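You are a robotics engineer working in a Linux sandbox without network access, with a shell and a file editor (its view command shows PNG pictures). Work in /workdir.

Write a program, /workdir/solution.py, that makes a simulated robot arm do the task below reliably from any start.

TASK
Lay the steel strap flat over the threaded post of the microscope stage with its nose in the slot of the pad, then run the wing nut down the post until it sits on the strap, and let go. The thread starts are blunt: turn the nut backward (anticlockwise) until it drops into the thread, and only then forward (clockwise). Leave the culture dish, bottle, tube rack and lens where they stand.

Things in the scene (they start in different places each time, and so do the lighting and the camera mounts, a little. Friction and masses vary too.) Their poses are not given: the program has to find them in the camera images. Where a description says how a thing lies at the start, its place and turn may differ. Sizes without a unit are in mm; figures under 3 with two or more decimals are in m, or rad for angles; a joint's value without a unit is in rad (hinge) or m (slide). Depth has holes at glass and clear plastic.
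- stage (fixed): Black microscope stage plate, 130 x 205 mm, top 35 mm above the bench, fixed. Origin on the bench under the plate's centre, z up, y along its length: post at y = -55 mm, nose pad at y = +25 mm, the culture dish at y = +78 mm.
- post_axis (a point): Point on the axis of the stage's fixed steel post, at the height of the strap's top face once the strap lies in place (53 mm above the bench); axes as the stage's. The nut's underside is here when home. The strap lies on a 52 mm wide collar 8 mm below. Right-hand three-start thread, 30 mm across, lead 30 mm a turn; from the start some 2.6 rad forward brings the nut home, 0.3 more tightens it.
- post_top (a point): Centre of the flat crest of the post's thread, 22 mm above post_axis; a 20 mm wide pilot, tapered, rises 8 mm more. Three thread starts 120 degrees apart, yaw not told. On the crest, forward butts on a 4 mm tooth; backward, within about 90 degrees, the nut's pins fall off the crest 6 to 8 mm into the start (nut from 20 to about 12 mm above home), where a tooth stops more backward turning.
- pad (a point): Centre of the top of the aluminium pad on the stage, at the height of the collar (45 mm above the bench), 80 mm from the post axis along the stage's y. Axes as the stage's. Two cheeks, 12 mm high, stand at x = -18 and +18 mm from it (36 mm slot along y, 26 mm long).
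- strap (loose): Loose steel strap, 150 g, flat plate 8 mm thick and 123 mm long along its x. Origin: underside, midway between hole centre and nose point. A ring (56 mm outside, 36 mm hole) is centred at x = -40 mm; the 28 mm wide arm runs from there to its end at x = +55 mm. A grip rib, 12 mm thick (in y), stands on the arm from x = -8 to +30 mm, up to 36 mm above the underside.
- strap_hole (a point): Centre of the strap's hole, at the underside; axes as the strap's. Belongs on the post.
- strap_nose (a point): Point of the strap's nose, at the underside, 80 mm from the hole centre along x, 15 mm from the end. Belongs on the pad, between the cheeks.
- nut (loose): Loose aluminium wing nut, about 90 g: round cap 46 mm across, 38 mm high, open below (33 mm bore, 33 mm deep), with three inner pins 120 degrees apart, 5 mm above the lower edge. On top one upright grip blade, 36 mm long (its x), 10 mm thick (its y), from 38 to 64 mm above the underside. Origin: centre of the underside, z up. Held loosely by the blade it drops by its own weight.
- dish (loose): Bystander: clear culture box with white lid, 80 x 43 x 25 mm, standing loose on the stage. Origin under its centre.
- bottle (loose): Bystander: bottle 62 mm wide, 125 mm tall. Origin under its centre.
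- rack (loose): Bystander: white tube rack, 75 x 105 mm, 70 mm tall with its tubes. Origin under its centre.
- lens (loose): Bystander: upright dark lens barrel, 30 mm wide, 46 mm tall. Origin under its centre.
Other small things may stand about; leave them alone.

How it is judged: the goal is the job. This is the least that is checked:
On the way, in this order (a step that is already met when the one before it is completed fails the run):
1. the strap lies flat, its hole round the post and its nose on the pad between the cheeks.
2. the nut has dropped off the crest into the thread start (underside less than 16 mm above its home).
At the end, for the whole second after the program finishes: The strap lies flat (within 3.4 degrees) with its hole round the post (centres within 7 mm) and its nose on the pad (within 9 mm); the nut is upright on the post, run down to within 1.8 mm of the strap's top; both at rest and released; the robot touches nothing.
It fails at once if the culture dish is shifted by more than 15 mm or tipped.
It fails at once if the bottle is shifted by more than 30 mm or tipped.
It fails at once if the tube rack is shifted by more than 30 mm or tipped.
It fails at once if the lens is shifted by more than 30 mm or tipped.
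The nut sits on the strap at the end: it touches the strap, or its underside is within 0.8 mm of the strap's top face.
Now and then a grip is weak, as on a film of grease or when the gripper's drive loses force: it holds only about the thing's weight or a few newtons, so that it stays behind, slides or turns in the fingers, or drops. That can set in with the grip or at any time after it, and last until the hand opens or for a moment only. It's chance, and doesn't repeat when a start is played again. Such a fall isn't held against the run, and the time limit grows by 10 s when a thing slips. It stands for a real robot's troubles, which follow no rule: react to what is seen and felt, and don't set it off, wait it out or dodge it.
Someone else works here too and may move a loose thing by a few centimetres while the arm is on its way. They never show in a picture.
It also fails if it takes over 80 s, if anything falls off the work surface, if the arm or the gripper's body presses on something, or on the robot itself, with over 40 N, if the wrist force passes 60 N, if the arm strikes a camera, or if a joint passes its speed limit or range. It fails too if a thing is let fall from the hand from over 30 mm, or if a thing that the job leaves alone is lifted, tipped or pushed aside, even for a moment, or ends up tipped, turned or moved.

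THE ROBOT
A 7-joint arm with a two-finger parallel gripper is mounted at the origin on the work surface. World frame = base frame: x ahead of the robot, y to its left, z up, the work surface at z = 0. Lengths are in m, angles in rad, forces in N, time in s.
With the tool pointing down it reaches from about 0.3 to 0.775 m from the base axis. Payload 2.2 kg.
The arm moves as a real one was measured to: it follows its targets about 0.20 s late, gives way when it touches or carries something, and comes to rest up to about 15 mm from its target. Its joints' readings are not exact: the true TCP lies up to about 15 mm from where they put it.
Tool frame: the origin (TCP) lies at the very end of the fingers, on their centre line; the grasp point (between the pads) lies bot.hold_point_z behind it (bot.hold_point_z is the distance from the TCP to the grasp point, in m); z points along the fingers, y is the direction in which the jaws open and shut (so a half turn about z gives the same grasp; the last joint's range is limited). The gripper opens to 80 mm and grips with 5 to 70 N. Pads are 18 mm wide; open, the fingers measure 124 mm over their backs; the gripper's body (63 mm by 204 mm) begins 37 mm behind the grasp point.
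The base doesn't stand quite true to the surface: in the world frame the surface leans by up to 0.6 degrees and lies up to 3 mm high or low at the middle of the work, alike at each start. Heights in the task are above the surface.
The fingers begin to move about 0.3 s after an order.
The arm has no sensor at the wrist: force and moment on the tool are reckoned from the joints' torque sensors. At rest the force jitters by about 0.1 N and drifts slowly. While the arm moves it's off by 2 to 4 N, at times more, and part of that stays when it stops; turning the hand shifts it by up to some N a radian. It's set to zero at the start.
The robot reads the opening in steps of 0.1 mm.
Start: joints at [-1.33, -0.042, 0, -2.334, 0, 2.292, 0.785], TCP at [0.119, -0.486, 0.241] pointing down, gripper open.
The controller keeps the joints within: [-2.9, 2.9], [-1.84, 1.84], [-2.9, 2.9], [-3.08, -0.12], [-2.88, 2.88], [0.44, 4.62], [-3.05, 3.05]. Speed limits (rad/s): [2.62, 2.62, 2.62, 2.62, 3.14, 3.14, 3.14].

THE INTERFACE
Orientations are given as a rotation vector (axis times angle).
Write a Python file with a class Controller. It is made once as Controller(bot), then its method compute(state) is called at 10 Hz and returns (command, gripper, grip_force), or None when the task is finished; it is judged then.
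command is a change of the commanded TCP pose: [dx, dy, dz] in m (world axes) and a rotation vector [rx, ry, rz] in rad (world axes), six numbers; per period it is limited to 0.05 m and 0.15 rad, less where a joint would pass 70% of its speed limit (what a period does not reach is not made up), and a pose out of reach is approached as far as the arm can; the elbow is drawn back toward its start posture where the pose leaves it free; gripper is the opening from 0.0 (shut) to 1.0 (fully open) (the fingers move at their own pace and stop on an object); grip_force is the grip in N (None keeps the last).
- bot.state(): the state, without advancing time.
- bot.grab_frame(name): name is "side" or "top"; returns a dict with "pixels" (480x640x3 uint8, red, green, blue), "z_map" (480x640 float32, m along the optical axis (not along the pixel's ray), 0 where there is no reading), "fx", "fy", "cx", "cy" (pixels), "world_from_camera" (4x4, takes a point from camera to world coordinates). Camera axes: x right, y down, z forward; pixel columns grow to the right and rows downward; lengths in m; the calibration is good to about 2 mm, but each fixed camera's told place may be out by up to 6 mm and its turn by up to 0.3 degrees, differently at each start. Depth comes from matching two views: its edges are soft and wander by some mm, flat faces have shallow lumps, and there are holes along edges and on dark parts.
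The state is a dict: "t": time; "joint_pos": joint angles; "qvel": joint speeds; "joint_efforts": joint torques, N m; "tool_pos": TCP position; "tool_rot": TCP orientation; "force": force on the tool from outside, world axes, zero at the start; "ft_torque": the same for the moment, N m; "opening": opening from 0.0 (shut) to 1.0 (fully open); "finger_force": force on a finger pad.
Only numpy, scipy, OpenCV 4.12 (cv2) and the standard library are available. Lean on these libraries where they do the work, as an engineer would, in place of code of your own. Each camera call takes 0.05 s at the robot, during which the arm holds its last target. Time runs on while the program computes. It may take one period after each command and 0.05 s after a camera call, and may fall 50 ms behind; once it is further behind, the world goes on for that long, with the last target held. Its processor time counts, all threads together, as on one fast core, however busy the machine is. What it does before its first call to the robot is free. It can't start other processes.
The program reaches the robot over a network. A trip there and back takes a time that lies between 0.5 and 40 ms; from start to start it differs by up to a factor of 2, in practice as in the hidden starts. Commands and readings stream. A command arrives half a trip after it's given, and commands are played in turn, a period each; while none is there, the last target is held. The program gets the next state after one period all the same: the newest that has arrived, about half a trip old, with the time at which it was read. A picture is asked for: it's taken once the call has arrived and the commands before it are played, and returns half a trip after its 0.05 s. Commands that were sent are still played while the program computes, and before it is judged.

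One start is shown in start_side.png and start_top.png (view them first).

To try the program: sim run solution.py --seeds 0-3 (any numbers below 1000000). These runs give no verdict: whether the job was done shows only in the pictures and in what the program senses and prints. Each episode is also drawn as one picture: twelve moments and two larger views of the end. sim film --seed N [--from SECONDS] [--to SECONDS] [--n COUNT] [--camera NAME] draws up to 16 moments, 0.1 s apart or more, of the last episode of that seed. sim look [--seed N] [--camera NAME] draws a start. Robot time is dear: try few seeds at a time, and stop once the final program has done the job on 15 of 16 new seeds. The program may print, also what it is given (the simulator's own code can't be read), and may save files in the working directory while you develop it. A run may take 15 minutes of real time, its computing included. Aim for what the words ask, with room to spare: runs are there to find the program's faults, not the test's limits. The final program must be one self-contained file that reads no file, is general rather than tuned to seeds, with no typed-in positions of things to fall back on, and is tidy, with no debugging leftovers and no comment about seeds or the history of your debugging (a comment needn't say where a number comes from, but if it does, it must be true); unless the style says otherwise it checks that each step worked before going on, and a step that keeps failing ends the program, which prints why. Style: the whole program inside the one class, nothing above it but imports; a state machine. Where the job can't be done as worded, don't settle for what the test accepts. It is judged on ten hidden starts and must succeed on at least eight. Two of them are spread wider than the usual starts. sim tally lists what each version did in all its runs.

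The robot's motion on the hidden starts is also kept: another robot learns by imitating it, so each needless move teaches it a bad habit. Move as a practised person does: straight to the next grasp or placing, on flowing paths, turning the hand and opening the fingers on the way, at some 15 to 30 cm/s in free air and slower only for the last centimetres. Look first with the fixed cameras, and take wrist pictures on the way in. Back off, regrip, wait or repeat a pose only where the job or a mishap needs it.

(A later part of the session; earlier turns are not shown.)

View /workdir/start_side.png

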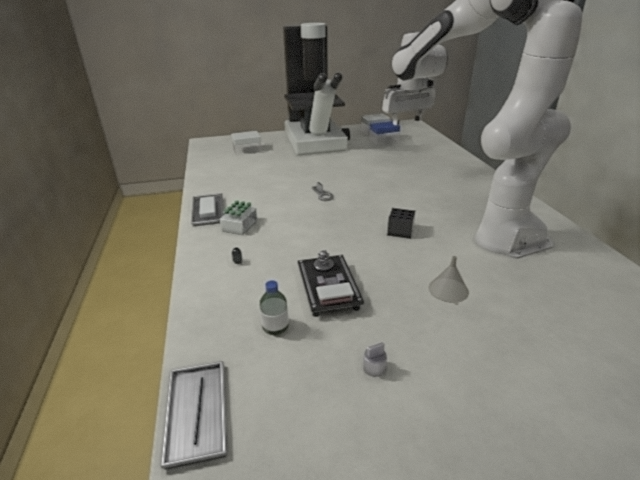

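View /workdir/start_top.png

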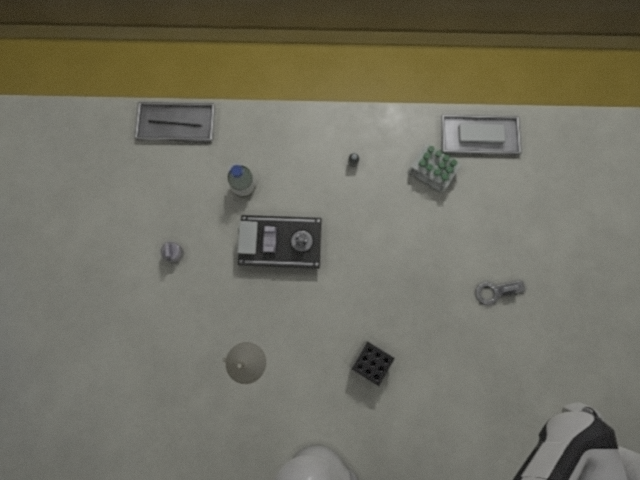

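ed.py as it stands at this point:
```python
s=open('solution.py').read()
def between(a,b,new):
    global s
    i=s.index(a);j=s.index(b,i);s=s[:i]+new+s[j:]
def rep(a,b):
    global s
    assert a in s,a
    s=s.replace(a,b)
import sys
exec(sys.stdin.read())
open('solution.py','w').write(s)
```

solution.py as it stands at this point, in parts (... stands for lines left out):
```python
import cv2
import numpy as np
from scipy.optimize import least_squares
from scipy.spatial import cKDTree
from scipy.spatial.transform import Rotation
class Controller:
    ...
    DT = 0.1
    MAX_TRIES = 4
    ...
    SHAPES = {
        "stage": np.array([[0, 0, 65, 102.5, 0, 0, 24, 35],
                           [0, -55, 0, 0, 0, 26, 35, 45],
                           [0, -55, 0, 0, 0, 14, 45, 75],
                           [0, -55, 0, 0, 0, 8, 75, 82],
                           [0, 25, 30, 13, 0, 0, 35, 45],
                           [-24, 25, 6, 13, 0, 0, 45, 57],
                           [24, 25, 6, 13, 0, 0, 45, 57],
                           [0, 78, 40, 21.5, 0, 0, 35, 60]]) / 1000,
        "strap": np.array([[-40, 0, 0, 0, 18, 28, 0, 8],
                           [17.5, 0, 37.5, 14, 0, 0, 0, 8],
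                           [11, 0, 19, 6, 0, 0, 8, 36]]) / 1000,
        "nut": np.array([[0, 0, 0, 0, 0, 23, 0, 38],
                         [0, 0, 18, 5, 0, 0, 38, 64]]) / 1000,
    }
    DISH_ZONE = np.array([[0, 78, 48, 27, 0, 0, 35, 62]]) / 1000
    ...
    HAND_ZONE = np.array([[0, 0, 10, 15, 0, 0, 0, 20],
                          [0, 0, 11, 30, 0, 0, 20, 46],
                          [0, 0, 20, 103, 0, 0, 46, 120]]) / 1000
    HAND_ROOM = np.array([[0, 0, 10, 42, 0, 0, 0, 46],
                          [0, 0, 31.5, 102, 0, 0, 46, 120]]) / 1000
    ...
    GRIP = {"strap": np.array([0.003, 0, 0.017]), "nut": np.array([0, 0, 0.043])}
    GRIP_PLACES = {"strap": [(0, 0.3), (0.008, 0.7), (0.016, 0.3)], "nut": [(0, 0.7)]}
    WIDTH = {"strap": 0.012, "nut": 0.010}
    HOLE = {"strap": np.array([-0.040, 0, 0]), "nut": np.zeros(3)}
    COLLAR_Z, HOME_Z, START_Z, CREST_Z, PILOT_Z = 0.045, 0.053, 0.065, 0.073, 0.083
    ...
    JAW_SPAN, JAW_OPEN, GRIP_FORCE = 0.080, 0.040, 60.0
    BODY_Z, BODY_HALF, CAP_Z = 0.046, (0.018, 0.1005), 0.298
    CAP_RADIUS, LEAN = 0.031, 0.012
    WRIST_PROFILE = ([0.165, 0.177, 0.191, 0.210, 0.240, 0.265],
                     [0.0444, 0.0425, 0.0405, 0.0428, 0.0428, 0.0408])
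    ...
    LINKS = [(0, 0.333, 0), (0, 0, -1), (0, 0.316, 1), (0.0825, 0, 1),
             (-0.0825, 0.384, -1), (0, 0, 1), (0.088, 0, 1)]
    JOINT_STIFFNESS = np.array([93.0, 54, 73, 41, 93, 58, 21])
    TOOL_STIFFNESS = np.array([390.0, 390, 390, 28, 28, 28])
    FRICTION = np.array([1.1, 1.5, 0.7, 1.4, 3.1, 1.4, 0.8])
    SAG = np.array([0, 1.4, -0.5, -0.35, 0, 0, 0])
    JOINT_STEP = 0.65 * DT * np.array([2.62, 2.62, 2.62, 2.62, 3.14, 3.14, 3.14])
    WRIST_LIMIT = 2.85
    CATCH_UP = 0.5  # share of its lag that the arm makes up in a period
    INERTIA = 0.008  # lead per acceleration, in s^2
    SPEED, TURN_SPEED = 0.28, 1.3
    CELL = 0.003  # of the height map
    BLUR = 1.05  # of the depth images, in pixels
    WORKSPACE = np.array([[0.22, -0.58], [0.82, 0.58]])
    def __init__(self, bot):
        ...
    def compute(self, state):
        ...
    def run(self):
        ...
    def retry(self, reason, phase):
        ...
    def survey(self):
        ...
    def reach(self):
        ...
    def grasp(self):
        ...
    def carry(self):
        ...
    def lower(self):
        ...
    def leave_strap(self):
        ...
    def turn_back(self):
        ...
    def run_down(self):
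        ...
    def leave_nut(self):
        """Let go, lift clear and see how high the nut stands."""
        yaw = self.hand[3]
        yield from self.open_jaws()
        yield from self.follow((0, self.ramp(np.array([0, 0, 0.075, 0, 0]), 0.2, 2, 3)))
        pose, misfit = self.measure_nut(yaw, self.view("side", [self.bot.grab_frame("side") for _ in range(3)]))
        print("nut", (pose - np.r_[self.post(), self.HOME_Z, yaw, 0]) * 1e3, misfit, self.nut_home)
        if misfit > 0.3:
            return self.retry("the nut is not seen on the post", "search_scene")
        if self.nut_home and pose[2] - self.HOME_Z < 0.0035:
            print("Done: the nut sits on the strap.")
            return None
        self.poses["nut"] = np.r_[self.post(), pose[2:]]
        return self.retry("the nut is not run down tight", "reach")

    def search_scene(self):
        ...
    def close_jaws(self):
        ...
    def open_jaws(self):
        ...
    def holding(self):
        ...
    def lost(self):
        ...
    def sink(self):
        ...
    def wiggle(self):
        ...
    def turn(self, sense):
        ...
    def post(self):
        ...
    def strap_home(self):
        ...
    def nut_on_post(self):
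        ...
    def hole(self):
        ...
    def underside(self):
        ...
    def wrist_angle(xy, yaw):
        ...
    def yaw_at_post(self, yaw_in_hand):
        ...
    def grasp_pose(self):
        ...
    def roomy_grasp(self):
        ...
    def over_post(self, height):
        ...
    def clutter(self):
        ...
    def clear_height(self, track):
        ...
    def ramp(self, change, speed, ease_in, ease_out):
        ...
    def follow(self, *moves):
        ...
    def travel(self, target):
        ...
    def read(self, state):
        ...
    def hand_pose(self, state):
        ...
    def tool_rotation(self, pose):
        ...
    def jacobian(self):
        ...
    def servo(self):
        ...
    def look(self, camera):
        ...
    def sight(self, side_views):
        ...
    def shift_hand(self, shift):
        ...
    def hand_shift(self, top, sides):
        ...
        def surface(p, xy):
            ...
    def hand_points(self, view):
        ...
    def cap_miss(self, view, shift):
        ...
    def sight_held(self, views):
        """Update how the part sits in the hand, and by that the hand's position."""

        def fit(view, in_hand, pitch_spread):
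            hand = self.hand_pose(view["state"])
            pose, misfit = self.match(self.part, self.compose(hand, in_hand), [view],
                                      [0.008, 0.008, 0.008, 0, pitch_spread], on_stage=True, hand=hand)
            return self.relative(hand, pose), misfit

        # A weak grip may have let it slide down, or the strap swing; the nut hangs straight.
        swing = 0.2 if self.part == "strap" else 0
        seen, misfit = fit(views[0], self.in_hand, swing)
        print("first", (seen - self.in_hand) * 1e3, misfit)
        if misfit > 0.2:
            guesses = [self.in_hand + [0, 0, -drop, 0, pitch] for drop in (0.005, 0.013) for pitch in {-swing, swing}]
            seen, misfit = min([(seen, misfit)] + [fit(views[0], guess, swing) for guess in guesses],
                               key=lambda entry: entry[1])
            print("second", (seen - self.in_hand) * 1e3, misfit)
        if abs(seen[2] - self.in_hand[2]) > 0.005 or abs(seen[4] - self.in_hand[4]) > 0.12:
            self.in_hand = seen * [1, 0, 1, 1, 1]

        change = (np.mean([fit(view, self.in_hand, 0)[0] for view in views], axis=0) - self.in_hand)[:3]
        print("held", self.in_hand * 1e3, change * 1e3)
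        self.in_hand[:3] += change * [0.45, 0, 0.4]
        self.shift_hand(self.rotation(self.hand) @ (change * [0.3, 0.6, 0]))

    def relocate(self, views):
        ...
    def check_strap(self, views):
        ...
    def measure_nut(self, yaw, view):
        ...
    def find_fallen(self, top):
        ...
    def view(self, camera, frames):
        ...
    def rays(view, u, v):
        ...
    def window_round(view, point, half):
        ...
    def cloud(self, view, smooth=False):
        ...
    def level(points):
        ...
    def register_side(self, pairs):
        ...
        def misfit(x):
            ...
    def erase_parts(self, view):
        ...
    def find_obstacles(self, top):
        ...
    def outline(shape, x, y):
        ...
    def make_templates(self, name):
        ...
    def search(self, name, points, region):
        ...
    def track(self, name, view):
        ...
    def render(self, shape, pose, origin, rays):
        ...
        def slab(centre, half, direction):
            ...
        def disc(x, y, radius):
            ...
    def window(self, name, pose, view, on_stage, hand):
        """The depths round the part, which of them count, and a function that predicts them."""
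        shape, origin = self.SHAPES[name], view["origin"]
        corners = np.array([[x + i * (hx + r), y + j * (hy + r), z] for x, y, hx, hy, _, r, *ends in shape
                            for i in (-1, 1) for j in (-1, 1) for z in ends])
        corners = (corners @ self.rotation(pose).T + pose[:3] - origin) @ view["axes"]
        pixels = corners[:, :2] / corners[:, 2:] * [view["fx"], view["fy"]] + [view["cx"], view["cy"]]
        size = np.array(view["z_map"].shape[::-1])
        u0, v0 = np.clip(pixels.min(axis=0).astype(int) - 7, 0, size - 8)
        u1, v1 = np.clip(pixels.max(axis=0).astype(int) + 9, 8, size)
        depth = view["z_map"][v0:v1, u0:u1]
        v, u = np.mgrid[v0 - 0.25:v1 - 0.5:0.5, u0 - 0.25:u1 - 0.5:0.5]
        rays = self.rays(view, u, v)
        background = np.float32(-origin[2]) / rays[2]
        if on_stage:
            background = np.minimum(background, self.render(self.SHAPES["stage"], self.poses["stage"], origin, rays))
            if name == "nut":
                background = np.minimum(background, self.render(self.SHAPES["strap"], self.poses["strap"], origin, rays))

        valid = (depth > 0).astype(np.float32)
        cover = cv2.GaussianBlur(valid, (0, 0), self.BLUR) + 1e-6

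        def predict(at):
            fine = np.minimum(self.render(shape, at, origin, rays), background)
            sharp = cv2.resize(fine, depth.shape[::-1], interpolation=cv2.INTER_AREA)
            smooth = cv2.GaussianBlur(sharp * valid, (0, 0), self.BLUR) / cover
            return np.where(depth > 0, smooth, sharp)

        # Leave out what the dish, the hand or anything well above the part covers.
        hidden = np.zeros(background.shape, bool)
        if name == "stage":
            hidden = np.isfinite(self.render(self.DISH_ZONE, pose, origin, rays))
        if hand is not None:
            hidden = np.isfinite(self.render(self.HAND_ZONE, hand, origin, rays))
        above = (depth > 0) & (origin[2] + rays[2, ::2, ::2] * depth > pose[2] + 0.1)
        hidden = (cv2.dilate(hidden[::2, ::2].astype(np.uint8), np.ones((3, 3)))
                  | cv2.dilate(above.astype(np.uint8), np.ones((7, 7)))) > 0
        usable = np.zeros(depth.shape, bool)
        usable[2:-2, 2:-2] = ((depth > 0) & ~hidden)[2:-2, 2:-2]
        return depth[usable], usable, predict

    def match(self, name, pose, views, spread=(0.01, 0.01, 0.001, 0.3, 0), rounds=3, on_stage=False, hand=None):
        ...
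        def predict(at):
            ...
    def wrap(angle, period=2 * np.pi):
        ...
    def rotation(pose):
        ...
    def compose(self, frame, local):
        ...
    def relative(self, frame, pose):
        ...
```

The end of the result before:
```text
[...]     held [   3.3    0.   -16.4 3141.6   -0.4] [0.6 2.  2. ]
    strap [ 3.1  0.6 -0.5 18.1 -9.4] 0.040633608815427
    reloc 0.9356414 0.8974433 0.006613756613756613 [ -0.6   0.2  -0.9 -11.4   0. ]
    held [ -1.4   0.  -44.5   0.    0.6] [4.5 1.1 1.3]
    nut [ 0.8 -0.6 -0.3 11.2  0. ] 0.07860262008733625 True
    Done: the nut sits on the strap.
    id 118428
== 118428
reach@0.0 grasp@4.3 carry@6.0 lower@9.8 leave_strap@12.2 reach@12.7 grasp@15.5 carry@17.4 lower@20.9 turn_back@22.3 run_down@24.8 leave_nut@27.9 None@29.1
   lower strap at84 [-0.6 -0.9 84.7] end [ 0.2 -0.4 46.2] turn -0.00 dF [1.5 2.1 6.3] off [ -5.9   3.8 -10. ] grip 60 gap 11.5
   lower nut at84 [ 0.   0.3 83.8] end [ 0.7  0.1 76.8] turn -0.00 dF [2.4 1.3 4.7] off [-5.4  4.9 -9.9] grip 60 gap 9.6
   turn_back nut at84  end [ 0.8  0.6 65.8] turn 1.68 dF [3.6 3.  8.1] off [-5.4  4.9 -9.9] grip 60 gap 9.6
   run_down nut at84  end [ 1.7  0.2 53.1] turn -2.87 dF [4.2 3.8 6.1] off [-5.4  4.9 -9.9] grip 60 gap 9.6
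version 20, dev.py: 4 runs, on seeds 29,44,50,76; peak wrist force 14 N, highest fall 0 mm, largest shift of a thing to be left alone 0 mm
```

```bash
cd /workdir && cp solution.py v3.py && python3 ed.py <<'E'
import re
rep('''        self.in_hand[:3] += change * [0.45, 0, 0.4]
        self.shift_hand(self.rotation(self.hand) @ (change * [0.3, 0.6, 0]))
''','''
        # Small differences may be the camera's or the hand's fault; more is a slide along the pads.
        slide = change[0] - np.clip(change[0], -0.003, 0.003)
        change[0] -= slide
        self.in_hand[:3] += change * [0.45, 0, 0.4] + [slide, 0, 0]
        self.shift_hand(self.rotation(self.hand) @ (change * [0.3, 0.6, 0]))
''')
s=re.sub(r'\n *print\("(reloc|first|second|held|strap|nut|fallen)",.*','',s)
rep('''print("Done: the nut sits on the strap.")''','''print(f"Done: the nut has stopped on the strap and is seen {1000 * (pose[2] - self.HOME_Z):+.1f} mm from home.")''')
E
grep -n print solution.py; awk 'length>120{print FILENAME": "FNR" "length}' solution.py; python3 -m pyflakes solution.py 2>&1 | head; sed -n 1,330p solution.py
```

```text
132:            print(f"Giving up: {reason}.")
134:        print(f"{self.state['t']:.1f} s: {reason}; trying again.")
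276:            print(f"Done: the nut has stopped on the strap and is seen {1000 * (pose[2] - self.HOME_Z):+.1f} mm from home.")
296:        print(f"Giving up: the {self.part} is not to be seen upright anywhere.")
solution.py: 276 124
solution.py: 955 121
import cv2
import numpy as np
from scipy.optimize import least_squares
from scipy.spatial import cKDTree
from scipy.spatial.transform import Rotation


class Controller:
    """Lays the strap over the post and runs the wing nut down onto it.

    A state machine: each state is a generator that yields once per control
    period and returns the name of the next state.

    Poses are [x, y, z, yaw, pitch] in the bench frame, which is the cameras'
    world frame levelled on the bench. The hand is at pitch 0 pointing down.
    """

    DT = 0.1
    MAX_TRIES = 4

    # Shapes are unions of upright prisms. A row is: centre x, y; half sizes x, y
    # (boxes); inner, outer radius (discs and rings); bottom, top. Given in mm.
    SHAPES = {
        "stage": np.array([[0, 0, 65, 102.5, 0, 0, 24, 35],
                           [0, -55, 0, 0, 0, 26, 35, 45],
                           [0, -55, 0, 0, 0, 14, 45, 75],
                           [0, -55, 0, 0, 0, 8, 75, 82],
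                           [0, 25, 30, 13, 0, 0, 35, 45],
                           [-24, 25, 6, 13, 0, 0, 45, 57],
                           [24, 25, 6, 13, 0, 0, 45, 57],
                           [0, 78, 40, 21.5, 0, 0, 35, 60]]) / 1000,
        "strap": np.array([[-40, 0, 0, 0, 18, 28, 0, 8],
                           [17.5, 0, 37.5, 14, 0, 0, 0, 8],
                           [11, 0, 19, 6, 0, 0, 8, 36]]) / 1000,
        "nut": np.array([[0, 0, 0, 0, 0, 23, 0, 38],
                         [0, 0, 18, 5, 0, 0, 38, 64]]) / 1000,
    }
    DISH_ZONE = np.array([[0, 78, 48, 27, 0, 0, 35, 62]]) / 1000
    # What the shut hand hides from a camera, and the room that the open hand needs.
    HAND_ZONE = np.array([[0, 0, 10, 15, 0, 0, 0, 20],
                          [0, 0, 11, 30, 0, 0, 20, 46],
                          [0, 0, 20, 103, 0, 0, 46, 120]]) / 1000
    HAND_ROOM = np.array([[0, 0, 10, 42, 0, 0, 0, 46],
                          [0, 0, 31.5, 102, 0, 0, 46, 120]]) / 1000

    # Per part: where the fingertips hold it; how far further along they may, and how
    # far askew there; its width; and the point that belongs on the post.
    GRIP = {"strap": np.array([0.003, 0, 0.017]), "nut": np.array([0, 0, 0.043])}
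    GRIP_PLACES = {"strap": [(0, 0.3), (0.008, 0.7), (0.016, 0.3)], "nut": [(0, 0.7)]}
    WIDTH = {"strap": 0.012, "nut": 0.010}
    HOLE = {"strap": np.array([-0.040, 0, 0]), "nut": np.zeros(3)}
    COLLAR_Z, HOME_Z, START_Z, CREST_Z, PILOT_Z = 0.045, 0.053, 0.065, 0.073, 0.083

    # The hand, as measured with the cameras; heights are above the fingertips.
    JAW_SPAN, JAW_OPEN, GRIP_FORCE = 0.080, 0.040, 60.0
    BODY_Z, BODY_HALF, CAP_Z = 0.046, (0.018, 0.1005), 0.298
    CAP_RADIUS, LEAN = 0.031, 0.012
    WRIST_PROFILE = ([0.165, 0.177, 0.191, 0.210, 0.240, 0.265],
                     [0.0444, 0.0425, 0.0405, 0.0428, 0.0428, 0.0408])

    # The arm: modified Denavit-Hartenberg rows (a, d, sin alpha), and the
    # stiffness, friction and sag fitted to its logged motion.
    LINKS = [(0, 0.333, 0), (0, 0, -1), (0, 0.316, 1), (0.0825, 0, 1),
             (-0.0825, 0.384, -1), (0, 0, 1), (0.088, 0, 1)]
    JOINT_STIFFNESS = np.array([93.0, 54, 73, 41, 93, 58, 21])
    TOOL_STIFFNESS = np.array([390.0, 390, 390, 28, 28, 28])
    FRICTION = np.array([1.1, 1.5, 0.7, 1.4, 3.1, 1.4, 0.8])
    SAG = np.array([0, 1.4, -0.5, -0.35, 0, 0, 0])
    JOINT_STEP = 0.65 * DT * np.array([2.62, 2.62, 2.62, 2.62, 3.14, 3.14, 3.14])
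    WRIST_LIMIT = 2.85
    CATCH_UP = 0.5  # share of its lag that the arm makes up in a period
    INERTIA = 0.008  # lead per acceleration, in s^2
    SPEED, TURN_SPEED = 0.28, 1.3

    CELL = 0.003  # of the height map
    BLUR = 1.05  # of the depth images, in pixels
    WORKSPACE = np.array([[0.22, -0.58], [0.82, 0.58]])

    def __init__(self, bot):
        self.bot = bot
        self.templates = {name: self.make_templates(name) for name in self.SHAPES}
        self.bench_from_world = {"top": np.eye(4), "side": np.eye(4)}
        self.poses = {}
        self.obstacles = None
        self.backdrop = None
        self.part = "strap"
        self.in_hand = None
        self.seen_from_top = True
        self.strap_checked = False
        self.nut_home = False
        self.tries = {}

        self.offset = np.zeros(3)
        self.hand = np.zeros(5)
        self.read(bot.state())
        self.goal = self.hand.copy()
        self.last_goal = self.hand.copy()
        self.expected = self.hand.copy()
        self.sent_pos = self.state["tool_pos"].copy()
        self.sent_rot = Rotation.from_rotvec(self.state["tool_rot"])
        self.behind = np.zeros(5)
        self.velocity = np.zeros(6)
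        self.trim = np.zeros(6)
        self.slide = np.zeros(7)
        self.touching = False
        self.jaws = self.JAW_SPAN

        self.phase = "survey"
        self.machine = self.run()

    def compute(self, state):
        periods = round((state["t"] - self.state["t"]) / self.DT)
        self.expected = self.expected + self.CATCH_UP * self.behind
        self.expected += (1 - (1 - self.CATCH_UP) ** max(periods - 1, 0)) * (self.last_goal - self.expected)
        self.read(state)
        try:
            next(self.machine)
        except StopIteration:
            return None
        return self.servo(), self.jaws / self.JAW_SPAN, self.GRIP_FORCE

    # ------------------------------------------------------------------ states

    def run(self):
        while self.phase is not None:
            self.phase = yield from getattr(self, self.phase)()

    def retry(self, reason, phase):
        """Name the state that mends a failed step, or None if it keeps failing."""
        self.tries[reason] = self.tries.get(reason, 0) + 1
        if self.tries[reason] >= self.MAX_TRIES:
            print(f"Giving up: {reason}.")
            return None
        print(f"{self.state['t']:.1f} s: {reason}; trying again.")
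        return phase

    def survey(self):
        """Level both cameras, find the three parts, and line the cameras up."""
        self.bench_from_world = {"top": np.eye(4), "side": np.eye(4)}
        self.poses = {}
        frames = {cam: [self.bot.grab_frame(cam) for _ in range(2)] for cam in ("top", "side")}
        for cam in frames:
            self.bench_from_world[cam] = self.level(self.cloud(self.view(cam, frames[cam])))
        top, side = self.view("top", frames["top"]), self.view("side", frames["side"])
        points = self.cloud(top)
        pairs = []
        for name in self.SHAPES:
            score, guess = self.search(name, points, self.WORKSPACE)
            if score < 0.23:
                yield
                return self.retry(f"the {name} is not to be seen", "survey")
            pose, _ = self.match(name, guess, [top])
            shift = pairs[0][1] - pairs[0][0] if pairs else np.zeros(5)
            pairs.append((pose, self.match(name, pose + shift, [side], rounds=4)[0]))
            self.poses[name] = pose * [1, 1, 0, 1, 1]
        self.register_side(np.array(pairs))
        self.backdrop = self.erase_parts(top)
        self.obstacles = self.find_obstacles(self.backdrop)
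        return "reach"

    def reach(self):
        """Go to the part, sighting both it and the hand on the way in."""
        self.jaws, self.in_hand = self.JAW_OPEN, None
        hover = self.grasp_pose()
        hover[2] = max(hover[2] + 0.065, 0.105, self.clear_height([hover[:2]]))
        yield from self.travel(hover)
        top, *sides = yield from self.sight(2)
        if self.part == "nut" and not self.strap_checked and not self.check_strap([top, sides[0]]):
            return self.retry("the strap is not seen to lie in place", "search_scene")
        if not self.relocate(sides):
            return self.retry(f"the {self.part} is not where it should be", "search_scene")
        return "grasp"

    def grasp(self):
        change = self.grasp_pose() - self.goal
        aside = self.ramp(change * [1, 1, 0, 1, 1], 0.15, 1, 2)
        down = self.ramp(change * [0, 0, 1, 0, 0], 0.13, 1, 5)
        rest = self.state["force"][2]
        for _ in self.follow((0, aside), (max(len(aside) - 3, 0), down)):
            yield
            if self.state["force"][2] - rest > 10:
                return self.retry(f"the fingers struck something at the {self.part}", "search_scene")
        yield from self.close_jaws()
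        if not self.holding():
            yield from self.open_jaws()
            return self.retry(f"the fingers missed the {self.part}", "search_scene")

        # The jaws centre the part and square it up.
        _, _, z, yaw, pitch = self.relative(self.hand, self.poses[self.part])
        along, yaw = self.relative(self.poses[self.part] * [1, 1, 1, 1, 0], self.hand)[0], np.pi * round(yaw / np.pi)
        self.in_hand = np.array([-along * np.cos(yaw), 0, z, yaw, pitch])
        if self.part == "nut" and self.nut_on_post():
            return "turn_back" if self.poses["nut"][2] > self.START_Z - 0.003 else "run_down"
        return "carry"

    def carry(self):
        """Bring the part over the post and see how it sits in the hand."""
        for _ in self.travel(self.over_post(self.PILOT_Z + 0.038)):
            yield
            if self.lost():
                self.seen_from_top = False
                self.poses[self.part] = self.compose(self.hand, self.in_hand) * [1, 1, 0, 1, 0]
                return self.retry(f"the {self.part} slipped from the fingers", "reach")
        _, *sides = yield from self.sight(3)
        if self.lost():
            return self.retry(f"the {self.part} slipped from the fingers", "search_scene")
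        self.sight_held(sides)
        return "lower"

    def lower(self):
        """Lower the part round the post until it is borne."""
        seat = self.COLLAR_Z + 0.009 if self.part == "strap" else self.PILOT_Z - 0.0015
        yield from self.follow((0, self.ramp(self.over_post(self.PILOT_Z + 0.011) - self.goal, 0.04, 0, 0)))
        yield from self.sink()
        while not self.lost() and seat < self.underside() < self.PILOT_Z + 0.003:
            if not (yield from self.wiggle()):
                break
        if self.lost():
            return self.retry(f"the {self.part} slipped from the fingers", "search_scene")
        if self.underside() > seat:
            return self.retry(f"the {self.part} does not go over the post", "carry")
        return "leave_strap" if self.part == "strap" else "turn_back"

    def leave_strap(self):
        yield from self.open_jaws()
        self.poses["strap"] = self.strap_home()
        self.part, self.seen_from_top = "nut", True
        return "reach"

    def turn_back(self):
        """Turn the nut backward until it has dropped, or meets the tooth in the thread start."""
        heights, firm = [self.underside()], True
        for turned, resists in self.turn(+1):
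            yield
            heights.append(self.underside())

            # Weak fingers sliding down the blade feel like the drop; then only the tooth is proof.
            firm = firm and self.state["finger_force"] > 0.8 * self.GRIP_FORCE
            dropped = firm and max(heights[-10:]) - heights[-1] > 0.0065 and heights[-2] - heights[-1] < 0.0012
            if heights[-1] < self.CREST_Z - 0.004 and (dropped or resists):
                return "run_down"
            if resists or turned > 2.5:
                break

            # By now its pins have left the top of any tooth, so it is the rim that has caught.
            if turned > 0.7 and heights[-1] > self.CREST_Z + 0.0035:
                return "turn_back" if (yield from self.wiggle()) else "leave_nut"
        return "leave_nut"

    def run_down(self):
        """Turn the nut forward until it has stopped going down, and a little more."""
        turns, heights = [], []
        for turned, resists in self.turn(-1):
            yield
            turns.append(turned)
            heights.append(self.hand[2])
            sunk = max(heights) - heights[-1]
            if sunk < 0.001 and (resists or turned > 0.7) and self.underside() > self.HOME_Z + 0.007:
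                return self.retry("the nut has not found the thread", "turn_back")
            earlier = np.interp(turned - 0.4, np.maximum.accumulate(turns), heights)
            stopped = turned > 1.0 and sunk > 0.003 and earlier - heights[-1] < 0.0006
            self.nut_home = stopped or (resists and self.underside() < self.HOME_Z + 0.005)
            if self.nut_home or resists or turned > 3.8:
                break
        return "leave_nut"

    def leave_nut(self):
        """Let go, lift clear and see how high the nut stands."""
        yaw = self.hand[3]
        yield from self.open_jaws()
        yield from self.follow((0, self.ramp(np.array([0, 0, 0.075, 0, 0]), 0.2, 2, 3)))
        pose, misfit = self.measure_nut(yaw, self.view("side", [self.bot.grab_frame("side") for _ in range(3)]))
        if misfit > 0.3:
            return self.retry("the nut is not seen on the post", "search_scene")
        if self.nut_home and pose[2] - self.HOME_Z < 0.0035:
            print(f"Done: the nut has stopped on the strap and is seen {1000 * (pose[2] - self.HOME_Z):+.1f} mm from home.")
            return None
        self.poses["nut"] = np.r_[self.post(), pose[2:]]
        return self.retry("the nut is not run down tight", "reach")

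    def search_scene(self):
        """After a mishap: swing out of the top camera's way and find the parts anew."""
        if self.gap < 0.02:
            yield from self.open_jaws()
        self.in_hand = None
        bearings = [np.arctan2(xy[1], xy[0]) for xy in (self.hand[:2], self.post())]
        lookouts = sorted([max(bearings) + 0.7, min(bearings) - 0.7], key=abs)
        for bearing in np.clip(lookouts, -1.3, 1.3):
            yaw = self.goal[3] + bearing - np.arctan2(self.goal[1], self.goal[0])
            yield from self.travel(np.array([0.42 * np.cos(bearing), 0.42 * np.sin(bearing), 0.2, yaw, 0]))
            top = self.view("top", [self.bot.grab_frame("top") for _ in range(2)])
            pose = self.find_fallen(top)
            if pose is not None:
                self.poses[self.part], self.seen_from_top = pose, True
                return "reach"
        print(f"Giving up: the {self.part} is not to be seen upright anywhere.")
        return None

    # ------------------------------------------------------------------ skills

    def close_jaws(self):
        self.jaws = 0.0
        for step in range(15):
            before = self.gap
            yield
            if step >= 4 and self.gap < 0.03 and abs(self.gap - before) < 0.0005:
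                return

    def open_jaws(self):
        self.goal = self.hand.copy()
        self.jaws = self.JAW_OPEN
        for _ in range(15):
            yield
            if self.gap > self.WIDTH[self.part] + 0.005:
                break
        self.in_hand = None

    def holding(self):
        return abs(self.gap - self.WIDTH[self.part]) < 0.003

    def lost(self):
        return self.gap < self.WIDTH[self.part] - 0.003

    def sink(self):
        """Go down until the part is borne."""
        forces = [self.state["force"][2]]
        floor = (self.COLLAR_Z if self.part == "strap" else self.START_Z) - 0.01
        while self.underside() > floor and not self.lost():
            astray = np.linalg.norm((self.hand - self.goal)[:2]) > 0.0013
            self.goal[2] -= (0.012 if astray and self.underside() > self.PILOT_Z else 0.035) * self.DT
```

```bash
cd /workdir && python3 ed.py <<'E'
rep('''                self.seen_from_top = False
                self.poses[self.part] = self.compose(self.hand, self.in_hand) * [1, 1, 0, 1, 0]
                return self.retry(f"the {self.part} slipped from the fingers", "reach")
''','''                self.seen_from_top = False
                self.poses[self.part] = self.compose(self.hand, self.in_hand) * [1, 1, 0, 1, 0]
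                over_bench = np.linalg.norm(self.hand[:2] - self.poses["stage"][:2]) > 0.13
                return self.retry(f"the {self.part} slipped from the fingers", "reach" if over_bench else "search_scene")
''')
rep('''                return self.retry(f"the {self.part} slipped from the fingers", "reach" if over_bench else "search_scene")
''','''                return self.retry(f"the {self.part} slipped from the fingers", mend)
''')
rep('''over_bench = np.linalg.norm(self.hand[:2] - self.poses["stage"][:2]) > 0.13''','''mend = "reach" if np.linalg.norm((self.hand - self.poses["stage"])[:2]) > 0.13 else "search_scene"''')
rep('''        if self.nut_home and pose[2] - self.HOME_Z < 0.0035:
            print(f"Done: the nut has stopped on the strap and is seen {1000 * (pose[2] - self.HOME_Z):+.1f} mm from home.")
''','''        above_home = pose[2] - self.HOME_Z
        if self.nut_home and above_home < 0.0035:
            print(f"Done: the nut has stopped on the strap and is seen {1000 * above_home:+.1f} mm from home.")
''')
rep('''            if name == "nut":
                background = np.minimum(background, self.render(self.SHAPES["strap"], self.poses["strap"], origin, rays))
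''','''        if on_stage and name == "nut":
            background = np.minimum(background, self.render(self.SHAPES["strap"], self.poses["strap"], origin, rays))
''')
rep('''62]]) / 1000
    # What''','''62]]) / 1000

    # What''')
rep('''    # The hand, as measured with the cameras; heights are above the fingertips.
    JAW_SPAN, JAW_OPEN, GRIP_FORCE = 0.080, 0.040, 60.0
''','''    JAW_SPAN, JAW_OPEN, GRIP_FORCE = 0.080, 0.040, 60.0

    # The hand and wrist as the cameras see them; heights are above the fingertips.
''')
rep('''    def grasp(self):
''','''    def grasp(self):
        """Come down round the rib or blade and close on it."""
''')
rep('''    def leave_strap(self):
''','''    def leave_strap(self):
        """Let go. The strap's place is checked from above the nut, out of the cameras' way."""
''')
E
awk 'length>120{print FILENAME": "FNR" "length}' solution.py; sed -n 330,720p solution.py
```

```text
    def sink(self):
        """Go down until the part is borne."""
        forces = [self.state["force"][2]]
        floor = (self.COLLAR_Z if self.part == "strap" else self.START_Z) - 0.01
        while self.underside() > floor and not self.lost():
            astray = np.linalg.norm((self.hand - self.goal)[:2]) > 0.0013
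            self.goal[2] -= (0.012 if astray and self.underside() > self.PILOT_Z else 0.035) * self.DT
            yield
            lag = self.hand[2] - self.expected[2]
            push = self.state["force"][2] - np.median(forces)
            self.touching = push > 3 or lag > 0.0025
            if (push > 4 and lag > 0.003) or lag > 0.008:
                break
            if not self.touching:
                forces.append(self.state["force"][2])
        self.touching = True

    def wiggle(self):
        """Circle round the post's axis under light pressure. If the part gives, sink it and return True."""
        centre, level = self.hand[:2] + self.post() - self.hole()[:2], self.underside() - 0.0015
        for step in range(40):
            angle, radius = 0.5 * step, 0.0038 + 0.00008 * step
            self.goal[:2] = centre + radius * np.array([np.cos(angle), np.sin(angle)])
            self.goal[2] = self.hand[2] - 0.003
            self.trim[:2] += 0.2 * (self.expected - self.hand)[:2]  # pressing bends the arm aside
            yield
            if self.underside() < level:
                self.goal[:2] = self.hand[:2]
                yield from self.sink()
                return True
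        return False

    def turn(self, sense):
        """Turn the nut about its axis, pressing lightly, while wrist and grip allow.

        Yields how far it has turned and whether it resists. The torque readings
        wander too much for that; the hand falling behind its goal shows it.
        """
        self.touching, self.nut_home = True, False
        start, rate, highest = self.hand[3], 0.0, self.hand[2]
        self.goal[3] = self.last_goal[3] = self.expected[3] = start
        axis = self.hole()[:2]
        for step in range(80):
            if not self.holding() or -sense * self.state["joint_pos"][6] > self.WRIST_LIMIT:
                return
            turned = sense * (self.hand[3] - start)
            if sense > 0:
                wanted = np.interp(self.underside(), [self.START_Z + 0.003, self.CREST_Z - 0.001], [0.45, 0.8])
            else:
                # Slowly until the thread draws it down, and again near home.
                highest = max(highest, self.hand[2])
                wanted = min(np.interp(highest - self.hand[2], [0.0004, 0.0012], [0.55, 1.3]),
                             np.interp(self.underside() - self.HOME_Z, [0.001, 0.004], [0.7, 1.3]))
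            rate = min(rate + 0.35, wanted)
            self.goal[3] += sense * rate * self.DT
            axis += 0.15 * (self.hole()[:2] - axis)
            self.goal[:2] = axis - (self.rotation(self.goal) @ self.in_hand[:3])[:2]
            self.goal[2] = self.hand[2] - 0.004
            yield turned, step > 5 and sense * (self.expected[3] - self.hand[3]) > 0.03 + 0.032 * rate

    # ---------------------------------------------------------------- planning

    def post(self):
        return self.compose(self.poses["stage"], [0, -0.055, 0, 0, 0])[:2]

    def strap_home(self):
        return self.compose(self.poses["stage"], [0, -0.015, self.COLLAR_Z, np.pi / 2, 0])

    def nut_on_post(self):
        return self.poses["nut"][2] > self.COLLAR_Z and np.linalg.norm(self.poses["nut"][:2] - self.post()) < 0.01

    def hole(self):
        """The centre of the held part's hole, at its underside."""
        return self.compose(self.compose(self.hand, self.in_hand), [*self.HOLE[self.part], 0, 0])[:3]

    def underside(self):
        return self.hole()[2]

    @staticmethod
    def wrist_angle(xy, yaw):
        """About where the last joint stands with the hand at this place and yaw."""
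        return np.pi / 4 + np.arctan2(xy[1], xy[0]) - yaw

    def yaw_at_post(self, yaw_in_hand):
        if self.part == "nut":
            return self.wrist_angle(self.post(), 0) + 0.45
        middle = self.wrist_angle(self.post(), 0)
        return middle + self.wrap(self.strap_home()[3] - yaw_in_hand - middle)

    def grasp_pose(self):
        """Of the roomiest grasp and its twin half a turn away, the one with the least turning."""
        pose = self.roomy_grasp()
        options = []
        for half_turns in range(-4, 5):
            yaw = pose[3] + np.pi * half_turns
            final = self.yaw_at_post(-np.pi * half_turns)
            strain = np.abs([self.wrist_angle(pose, yaw), self.wrist_angle(self.post(), final)]) - 2.7
            turning = abs(final - yaw)
            if not (self.part == "nut" and self.nut_on_post()):
                turning += abs(yaw - self.goal[3]) + 0.01 * turning
            options.append((turning + np.maximum(strain, 0) @ [30, 100], yaw))
        middle = self.wrist_angle(pose, 0)
        pose[3:] = np.clip(min(options)[1], middle - self.WRIST_LIMIT, middle + self.WRIST_LIMIT), 0
        return pose

    def roomy_grasp(self):
        """The grasp nearest the usual one that keeps the hand clear of its neighbours.

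        It may hold the part higher up, further along or askew: the jaws square it up.
        """
        part, points = self.poses[self.part], self.clutter()
        points = points[np.linalg.norm(points[:, :2] - part[:2], axis=1) < 0.17]
        options = []
        for along, most_skew in self.GRIP_PLACES[self.part]:
            grip = self.GRIP[self.part] + [along, 0, 0]
            for skew in np.arange(-most_skew, most_skew + 0.05, 0.1):
                pose = self.compose(part, [*grip, skew, 0])
                x, y, z = ((points - pose[:3]) @ self.rotation(pose)).T
                beside = self.outline(self.HAND_ROOM, x, y)
                swept = self.outline(self.SHAPES[self.part], x + grip[0], y).min(initial=1)
                cost = 0.008 * abs(skew) + 0.1 * along + (max(0.008 - swept, 0) if abs(skew) > 0.05 else 0)
                for rise in (0, 0.004, 0.008, 0.012):
                    # The hand's height is surer than its place, so room below it counts for more.
                    room = np.maximum(beside, 2 * (self.HAND_ROOM[:, 6] + rise - z[:, None])).min(initial=1)
                    options.append((cost + 60 * rise ** 2 + max(0.015 - room, 0), pose + [0, 0, rise, 0, 0]))
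        return min(options, key=lambda option: option[0])[1]

    def over_post(self, height):
        """The hand's pose with the held part level, its hole over the post."""
        pose = np.array([0, 0, 0, self.yaw_at_post(self.in_hand[3]), -self.in_hand[4] * np.cos(self.in_hand[3])])
        hole = self.compose(self.compose(pose, self.in_hand), [*self.HOLE[self.part], 0, 0])
        pose[:3] = np.r_[self.post(), height] - hole[:3]
        return pose

    def clutter(self):
        """Points on the tops of everything but the part in work."""
        other = "nut" if self.part == "strap" else "strap"
        shape, pose = self.SHAPES[other], self.poses[other]
        x, y = np.mgrid[-0.07:0.07:0.008, -0.07:0.07:0.008].reshape(2, -1)
        z = np.where(self.outline(shape, x, y) < 0, shape[:, 7], 0).max(axis=1)
        return np.vstack([self.obstacles, np.c_[x, y, z][z > 0] @ self.rotation(pose).T + pose[:3]])

    def clear_height(self, track):
        """Fingertip height at which hand and load pass over all that is near the track."""
        points = self.clutter()
        distance = np.linalg.norm(points[:, None, :2] - np.array(track), axis=2).min(axis=1)
        hang = 0 if self.in_hand is None else -self.in_hand[2]
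        return 0.03 + max(points[distance < 0.10, 2].max(initial=0) + hang,
                          points[distance < 0.14, 2].max(initial=0) - self.BODY_Z)

    def ramp(self, change, speed, ease_in, ease_out):
        """Per-period steps that add up to the change, eased over so many periods."""
        periods = max(np.linalg.norm(change[:3]) / speed, np.abs(change[3:]).max() / self.TURN_SPEED) / self.DT
        count = max(int(np.ceil(periods + (ease_in + ease_out) / 2)), 1)
        index = np.arange(count)
        share = np.clip(np.minimum((index + 1) / (ease_in + 1), (count - index) / (ease_out + 1)), 0, 1)
        weights = np.sin(share * np.pi / 2) ** 2
        return np.outer(weights / weights.sum(), change)

    def follow(self, *moves):
        """Play (delay, steps) moves laid over one another."""
        steps = np.zeros((max(delay + len(move) for delay, move in moves), 5))
        for delay, move in moves:
            steps[delay:delay + len(move)] += move
        for step in steps:
            self.goal = self.goal + step
            yield

    def travel(self, target):
        """Up, across and down in one flowing arc that keeps away from the base."""
        self.touching = False
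        self.goal[2] = max(self.goal[2], self.hand[2])
        start = self.goal.copy()
        across = self.ramp((target - start) * [1, 1, 0, 1, 1], self.SPEED, 4, 5)
        track = start[:2] + np.cumsum(across[:, :2], axis=0)
        nearest = min(track, key=np.linalg.norm)
        bulge = min(0.38, np.linalg.norm(start[:2]), np.linalg.norm(target[:2])) / np.linalg.norm(nearest) - 1
        if bulge > 0:
            share = np.cumsum(np.linalg.norm(across, axis=1))
            track += np.outer(np.sin(np.pi * share / share[-1]), 1.2 * bulge * nearest)
            across[:, :2] = np.diff(np.vstack([start[:2], track]), axis=0)
        clear = self.clear_height(track)
        cruise = max(clear, target[2] + 0.015)
        vertical = np.array([0, 0, 1.0, 0, 0])
        lead_in = 0
        if start[2] < cruise:
            first = self.ramp((cruise - start[2]) * vertical, 0.22, 2, 3)
            lead_in = max(int(np.sum(start[2] + np.cumsum(first[:, 2]) < clear - 0.03)) - 1, 0)
        else:
            glide = np.clip((start[2] - cruise) / (len(across) * self.DT) * 1.5, 0.001, 0.2)
            first = self.ramp((cruise - start[2]) * vertical, glide, 3, 3)
        last = self.ramp((target[2] - cruise) * vertical, 0.16, 2, 3)
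        lead_out = max(lead_in + len(across) - 2, len(first) - 1)
        yield from self.follow((0, first), (lead_in, across), (lead_out, last))

    # ----------------------------------------------------------------- the arm

    def read(self, state):
        self.state = state
        self.gap = state["opening"] * self.JAW_SPAN
        self.hand = self.hand_pose(state)

    def hand_pose(self, state):
        axis = Rotation.from_rotvec(state["tool_rot"]).as_matrix()[:, 0]
        near = self.wrist_angle(state["tool_pos"], state["joint_pos"][6])
        yaw = near + self.wrap(np.arctan2(axis[1], axis[0]) - near)
        return np.r_[state["tool_pos"] + self.offset, yaw, -np.arcsin(axis[2])]

    def tool_rotation(self, pose):
        return Rotation.from_matrix(self.rotation(pose) * [1, -1, -1])

    def jacobian(self):
        origin, frame, origins, axes = np.zeros(3), np.eye(3), [], []
        for (a, d, s), angle in zip(self.LINKS, self.state["joint_pos"]):
            c = 1 - abs(s)
            origin = origin + a * frame[:, 0]
            frame = frame @ np.array([[1, 0, 0], [0, c, -s], [0, s, c]]) @ self.rotation([0, 0, 0, angle, 0])
            origin = origin + d * frame[:, 2]
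            origins.append(origin)
            axes.append(frame[:, 2])
        return np.vstack([np.cross(axes, self.state["tool_pos"] - np.array(origins)).T, np.transpose(axes)])

    def servo(self):
        """The command that tracks the goal in spite of the joints' friction and sag."""
        jac = self.jacobian()
        inverse = np.linalg.pinv(jac)
        turn = self.tool_rotation(self.expected) * Rotation.from_rotvec(self.state["tool_rot"]).inv()
        error = np.r_[self.expected[:3] - self.hand[:3], turn.as_rotvec()]
        spin = self.tool_rotation(self.goal) * self.tool_rotation(self.last_goal).inv()
        velocity = np.r_[self.goal[:3] - self.last_goal[:3], spin.as_rotvec()] / self.DT

        # The error means little while the arm is catching up with a fast goal.
        behind = self.last_goal - self.expected
        error *= np.array([1, 1, 1, 0.6, 0.6, 0.6 / (1 + (behind[3] / 0.03) ** 2)])
        error /= 1 + (np.linalg.norm(behind[:3]) / 0.012) ** 2
        if self.touching:
            error[:2] = 0
        else:
            # Round the base there is no sag to learn, and braking would wind the trim up.
            across = np.r_[-self.hand[1], self.hand[0], 0, 0, 0, 0] / np.linalg.norm(self.hand[:2])
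            gain = 0.15 / (1 + (np.linalg.norm(behind[:2]) / 0.0015) ** 2)
            self.trim = np.clip(self.trim + 0.09 * error + (gain - 0.09) * (across @ error) * across, -0.03, 0.03)

        # Lead each joint by its friction, the way it is to slide.
        qvel = self.state["qvel"]
        wanted = inverse @ (velocity + 3 * error) + qvel - inverse @ jac @ qvel
        self.slide += 0.55 * (np.tanh(wanted / 0.006) - self.slide)
        stiffness = np.diag(self.JOINT_STIFFNESS) + jac.T @ (self.TOOL_STIFFNESS[:, None] * jac)
        lead = self.trim + jac @ np.linalg.solve(stiffness, self.FRICTION * self.slide - self.SAG)
        lead[:3] += self.INERTIA * (velocity - self.velocity)[:3] / self.DT

        rotation = Rotation.from_rotvec(lead[3:]) * self.tool_rotation(self.goal)
        command = np.r_[self.goal[:3] - self.offset + lead[:3] - self.sent_pos,
                        (rotation * self.sent_rot.inv()).as_rotvec()]
        command /= max(1, np.linalg.norm(command[:3]) / 0.049, np.linalg.norm(command[3:]) / 0.149,
                       np.max(np.abs(inverse @ command) / self.JOINT_STEP))
        self.sent_pos = self.sent_pos + command[:3]
        self.sent_rot = Rotation.from_rotvec(command[3:]) * self.sent_rot
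        self.behind, self.velocity = behind, velocity
        self.last_goal = self.goal.copy()
        return command

    # ---------------------------------------------------------------- sighting

    def look(self, camera):
        view = self.view(camera, [self.bot.grab_frame(camera)])
        view["state"] = self.bot.state()
        return view

    def sight(self, side_views):
        """Take pictures while creeping down; correct the hand's position by them."""
        views = []
        for camera in ["top"] + ["side"] * side_views:
            self.goal[2] -= 0.003
            yield
            views.append(self.look(camera))
        self.shift_hand(self.hand_shift(views[0], views[1:]))
        self.goal[2] -= 0.003
        yield
        return views

    def shift_hand(self, shift):
        """Change where the hand is believed to be, without moving it."""
        self.offset = self.offset + shift
        for pose in (self.goal, self.last_goal, self.expected, self.hand):
            pose[:3] += shift

    def hand_shift(self, top, sides):
        """How far the hand is seen to be from where it is believed to be."""
        state = sides[-1]["state"]
        frame = Rotation.from_rotvec(state["tool_rot"]).as_matrix() * [1, -1, -1]
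        side = np.vstack([self.hand_points(view) for view in sides])
        points = np.vstack([side, self.hand_points(top)])
        outward = np.r_[state["tool_pos"][:2], 0] / np.linalg.norm(state["tool_pos"][:2])
        lean = self.LEAN * outward @ frame

        def surface(p, xy):
            x, y, z = (p - np.outer(p[:, 2], lean) - [*xy, 0]).T
            slab = self.outline(np.array([[0, 0, *np.subtract(self.BODY_HALF, 0.008), 0, 0.008]]), x, y)[:, 0]
            return np.where(z < 0.1, slab, np.hypot(x, y) - np.interp(z, *self.WRIST_PROFILE))

        # The wrist's cap gives the height; the plain parts of wrist and body, from the side, the place.
        shift = np.zeros(3)
        for margin in (0.02, 0.006):
            around = points - shift - self.CAP_Z * lean
            cap = points[(np.linalg.norm(around[:, :2], axis=1) < 0.022) & (around[:, 2] > 0.265), 2]
            if len(cap) > 20:
                shift[2] = np.median(cap) - self.CAP_Z
            p = side - shift
            plain = ((np.abs(p[:, 2] - 0.071) < 0.013) | ((np.abs(p[:, 2] - 0.15) < 0.02) & (p[:, 1] > -0.005))
                     | ((np.abs(p[:, 2] - 0.225) < 0.04) & (p[:, :2] @ (outward @ frame)[:2] > -0.011)))
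            p = p[plain & (np.abs(surface(p, [0, 0])) < margin)]
            if len(p) > 100:
                shift[:2] += least_squares(lambda xy: surface(p, xy), [0, 0], loss="soft_l1", f_scale=0.002).x
        shift = frame @ shift

        # The side camera judges distance well, but left and right worse than the top camera.
        miss = self.cap_miss(top, shift + self.CAP_Z * self.LEAN * outward)
        away = (state["tool_pos"] - sides[0]["origin"]) * [1, 1, 0]
        away /= np.linalg.norm(away)
        return shift + 0.75 * miss - 0.4 * (miss @ away) * away

    def hand_points(self, view):
        """The view's points near the hand, in the hand's believed frame, z toward the wrist."""
        frame = Rotation.from_rotvec(view["state"]["tool_rot"]).as_matrix() * [1, -1, -1]
        points = (self.cloud(view, smooth=True) - view["state"]["tool_pos"] - self.offset) @ frame
        return points[(np.abs(points - [0, 0, 0.18]) < [0.07, 0.125, 0.15]).all(axis=1)]

    def cap_miss(self, view, shift):
        """How far the wrist's dark cap lies, in plan, from where the shift puts it; zero if unclear."""
        axis = Rotation.from_rotvec(view["state"]["tool_rot"]).as_matrix()[:, 2]
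        centre = view["state"]["tool_pos"] + self.offset + shift - (self.CAP_Z - 0.003) * axis
        u, v, depth = self.window_round(view, centre, 32)
        rays = self.rays(view, u, v)
        spots = np.moveaxis(rays * (centre[2] - view["origin"][2]) / rays[2], 0, -1) + view["origin"] - centre
        radius = np.linalg.norm(spots, axis=-1)
        grey = cv2.remap(view["pixels"], u, v, cv2.INTER_NEAREST).mean(axis=2)
        dark, light = np.median(grey[radius < 0.015]), np.percentile(grey[radius < 0.045], 85)
        near = view["origin"][2] + rays[2] * depth > centre[2] - 0.03
        blob = (grey < 0.6 * dark + 0.4 * light) & near & (radius < 0.042)
        blob = cv2.morphologyEx(blob.astype(np.uint8), cv2.MORPH_OPEN, np.ones((7, 7))) > 0
        size = 0.042 * np.sqrt(blob.sum() / max(np.sum(radius < 0.042), 1))
        return spots[blob].mean(axis=0) if abs(size - self.CAP_RADIUS) < 0.002 else np.zeros(3)

    def sight_held(self, views):
        """Update how the part sits in the hand, and by that the hand's position."""

        def fit(view, in_hand, pitch_spread):
            hand = self.hand_pose(view["state"])
            pose, misfit = self.match(self.part, self.compose(hand, in_hand), [view],
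                                      [0.008, 0.008, 0.008, 0, pitch_spread], on_stage=True, hand=hand)
            return self.relative(hand, pose), misfit

        # A weak grip may have let it slide down, or the strap swing; the nut hangs straight.
        swing = 0.2 if self.part == "strap" else 0
        seen, misfit = fit(views[0], self.in_hand, swing)
        if misfit > 0.2:
            guesses = [self.in_hand + [0, 0, -drop, 0, pitch] for drop in (0.005, 0.013) for pitch in {-swing, swing}]
            seen, misfit = min([(seen, misfit)] + [fit(views[0], guess, swing) for guess in guesses],
                               key=lambda entry: entry[1])
        if abs(seen[2] - self.in_hand[2]) > 0.005 or abs(seen[4] - self.in_hand[4]) > 0.12:
            self.in_hand = seen * [1, 0, 1, 1, 1]

        change = (np.mean([fit(view, self.in_hand, 0)[0] for view in views], axis=0) - self.in_hand)[:3]

        # Small differences may be the camera's or the hand's fault; more is a slide along the pads.
        slide = change[0] - np.clip(change[0], -0.003, 0.003)
        change[0] -= slide
        self.in_hand[:3] += change * [0.45, 0, 0.4] + [slide, 0, 0]
        self.shift_hand(self.rotation(self.hand) @ (change * [0.3, 0.6, 0]))

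    def relocate(self, views):
        """Check that the part still lies where it was seen; find it anew if not."""
        old = self.poses[self.part]
        if old[2] > 0:
            return True
        side = self.view("side", [view["frame"] for view in views])
        visible, found, guess = self.track(self.part, side)
        pose, misfit = self.match(self.part, guess, [side])
        if found < 0.3 or misfit > 0.25:
            return visible < 0.5 and self.seen_from_top
        period = np.pi if self.part == "nut" else 2 * np.pi
        if np.linalg.norm((pose - old)[:2]) > 0.004 or abs(self.wrap(pose[3] - old[3], period)) > 0.35:
            self.poses[self.part] = pose * [1, 1, 0, 1, 1]
        return True

    def check_strap(self, views):
        """Whether the strap is seen to lie flat in its place."""
        home = self.strap_home()
        pose, misfit = self.match("strap", home, views, [0.01, 0.01, 0.01, 0.1, 0.1], on_stage=True)
        self.strap_checked = misfit < 0.25 and (np.abs(pose - home) < [0.009, 0.009, 0.004, 0.15, 0.09]).all()
```

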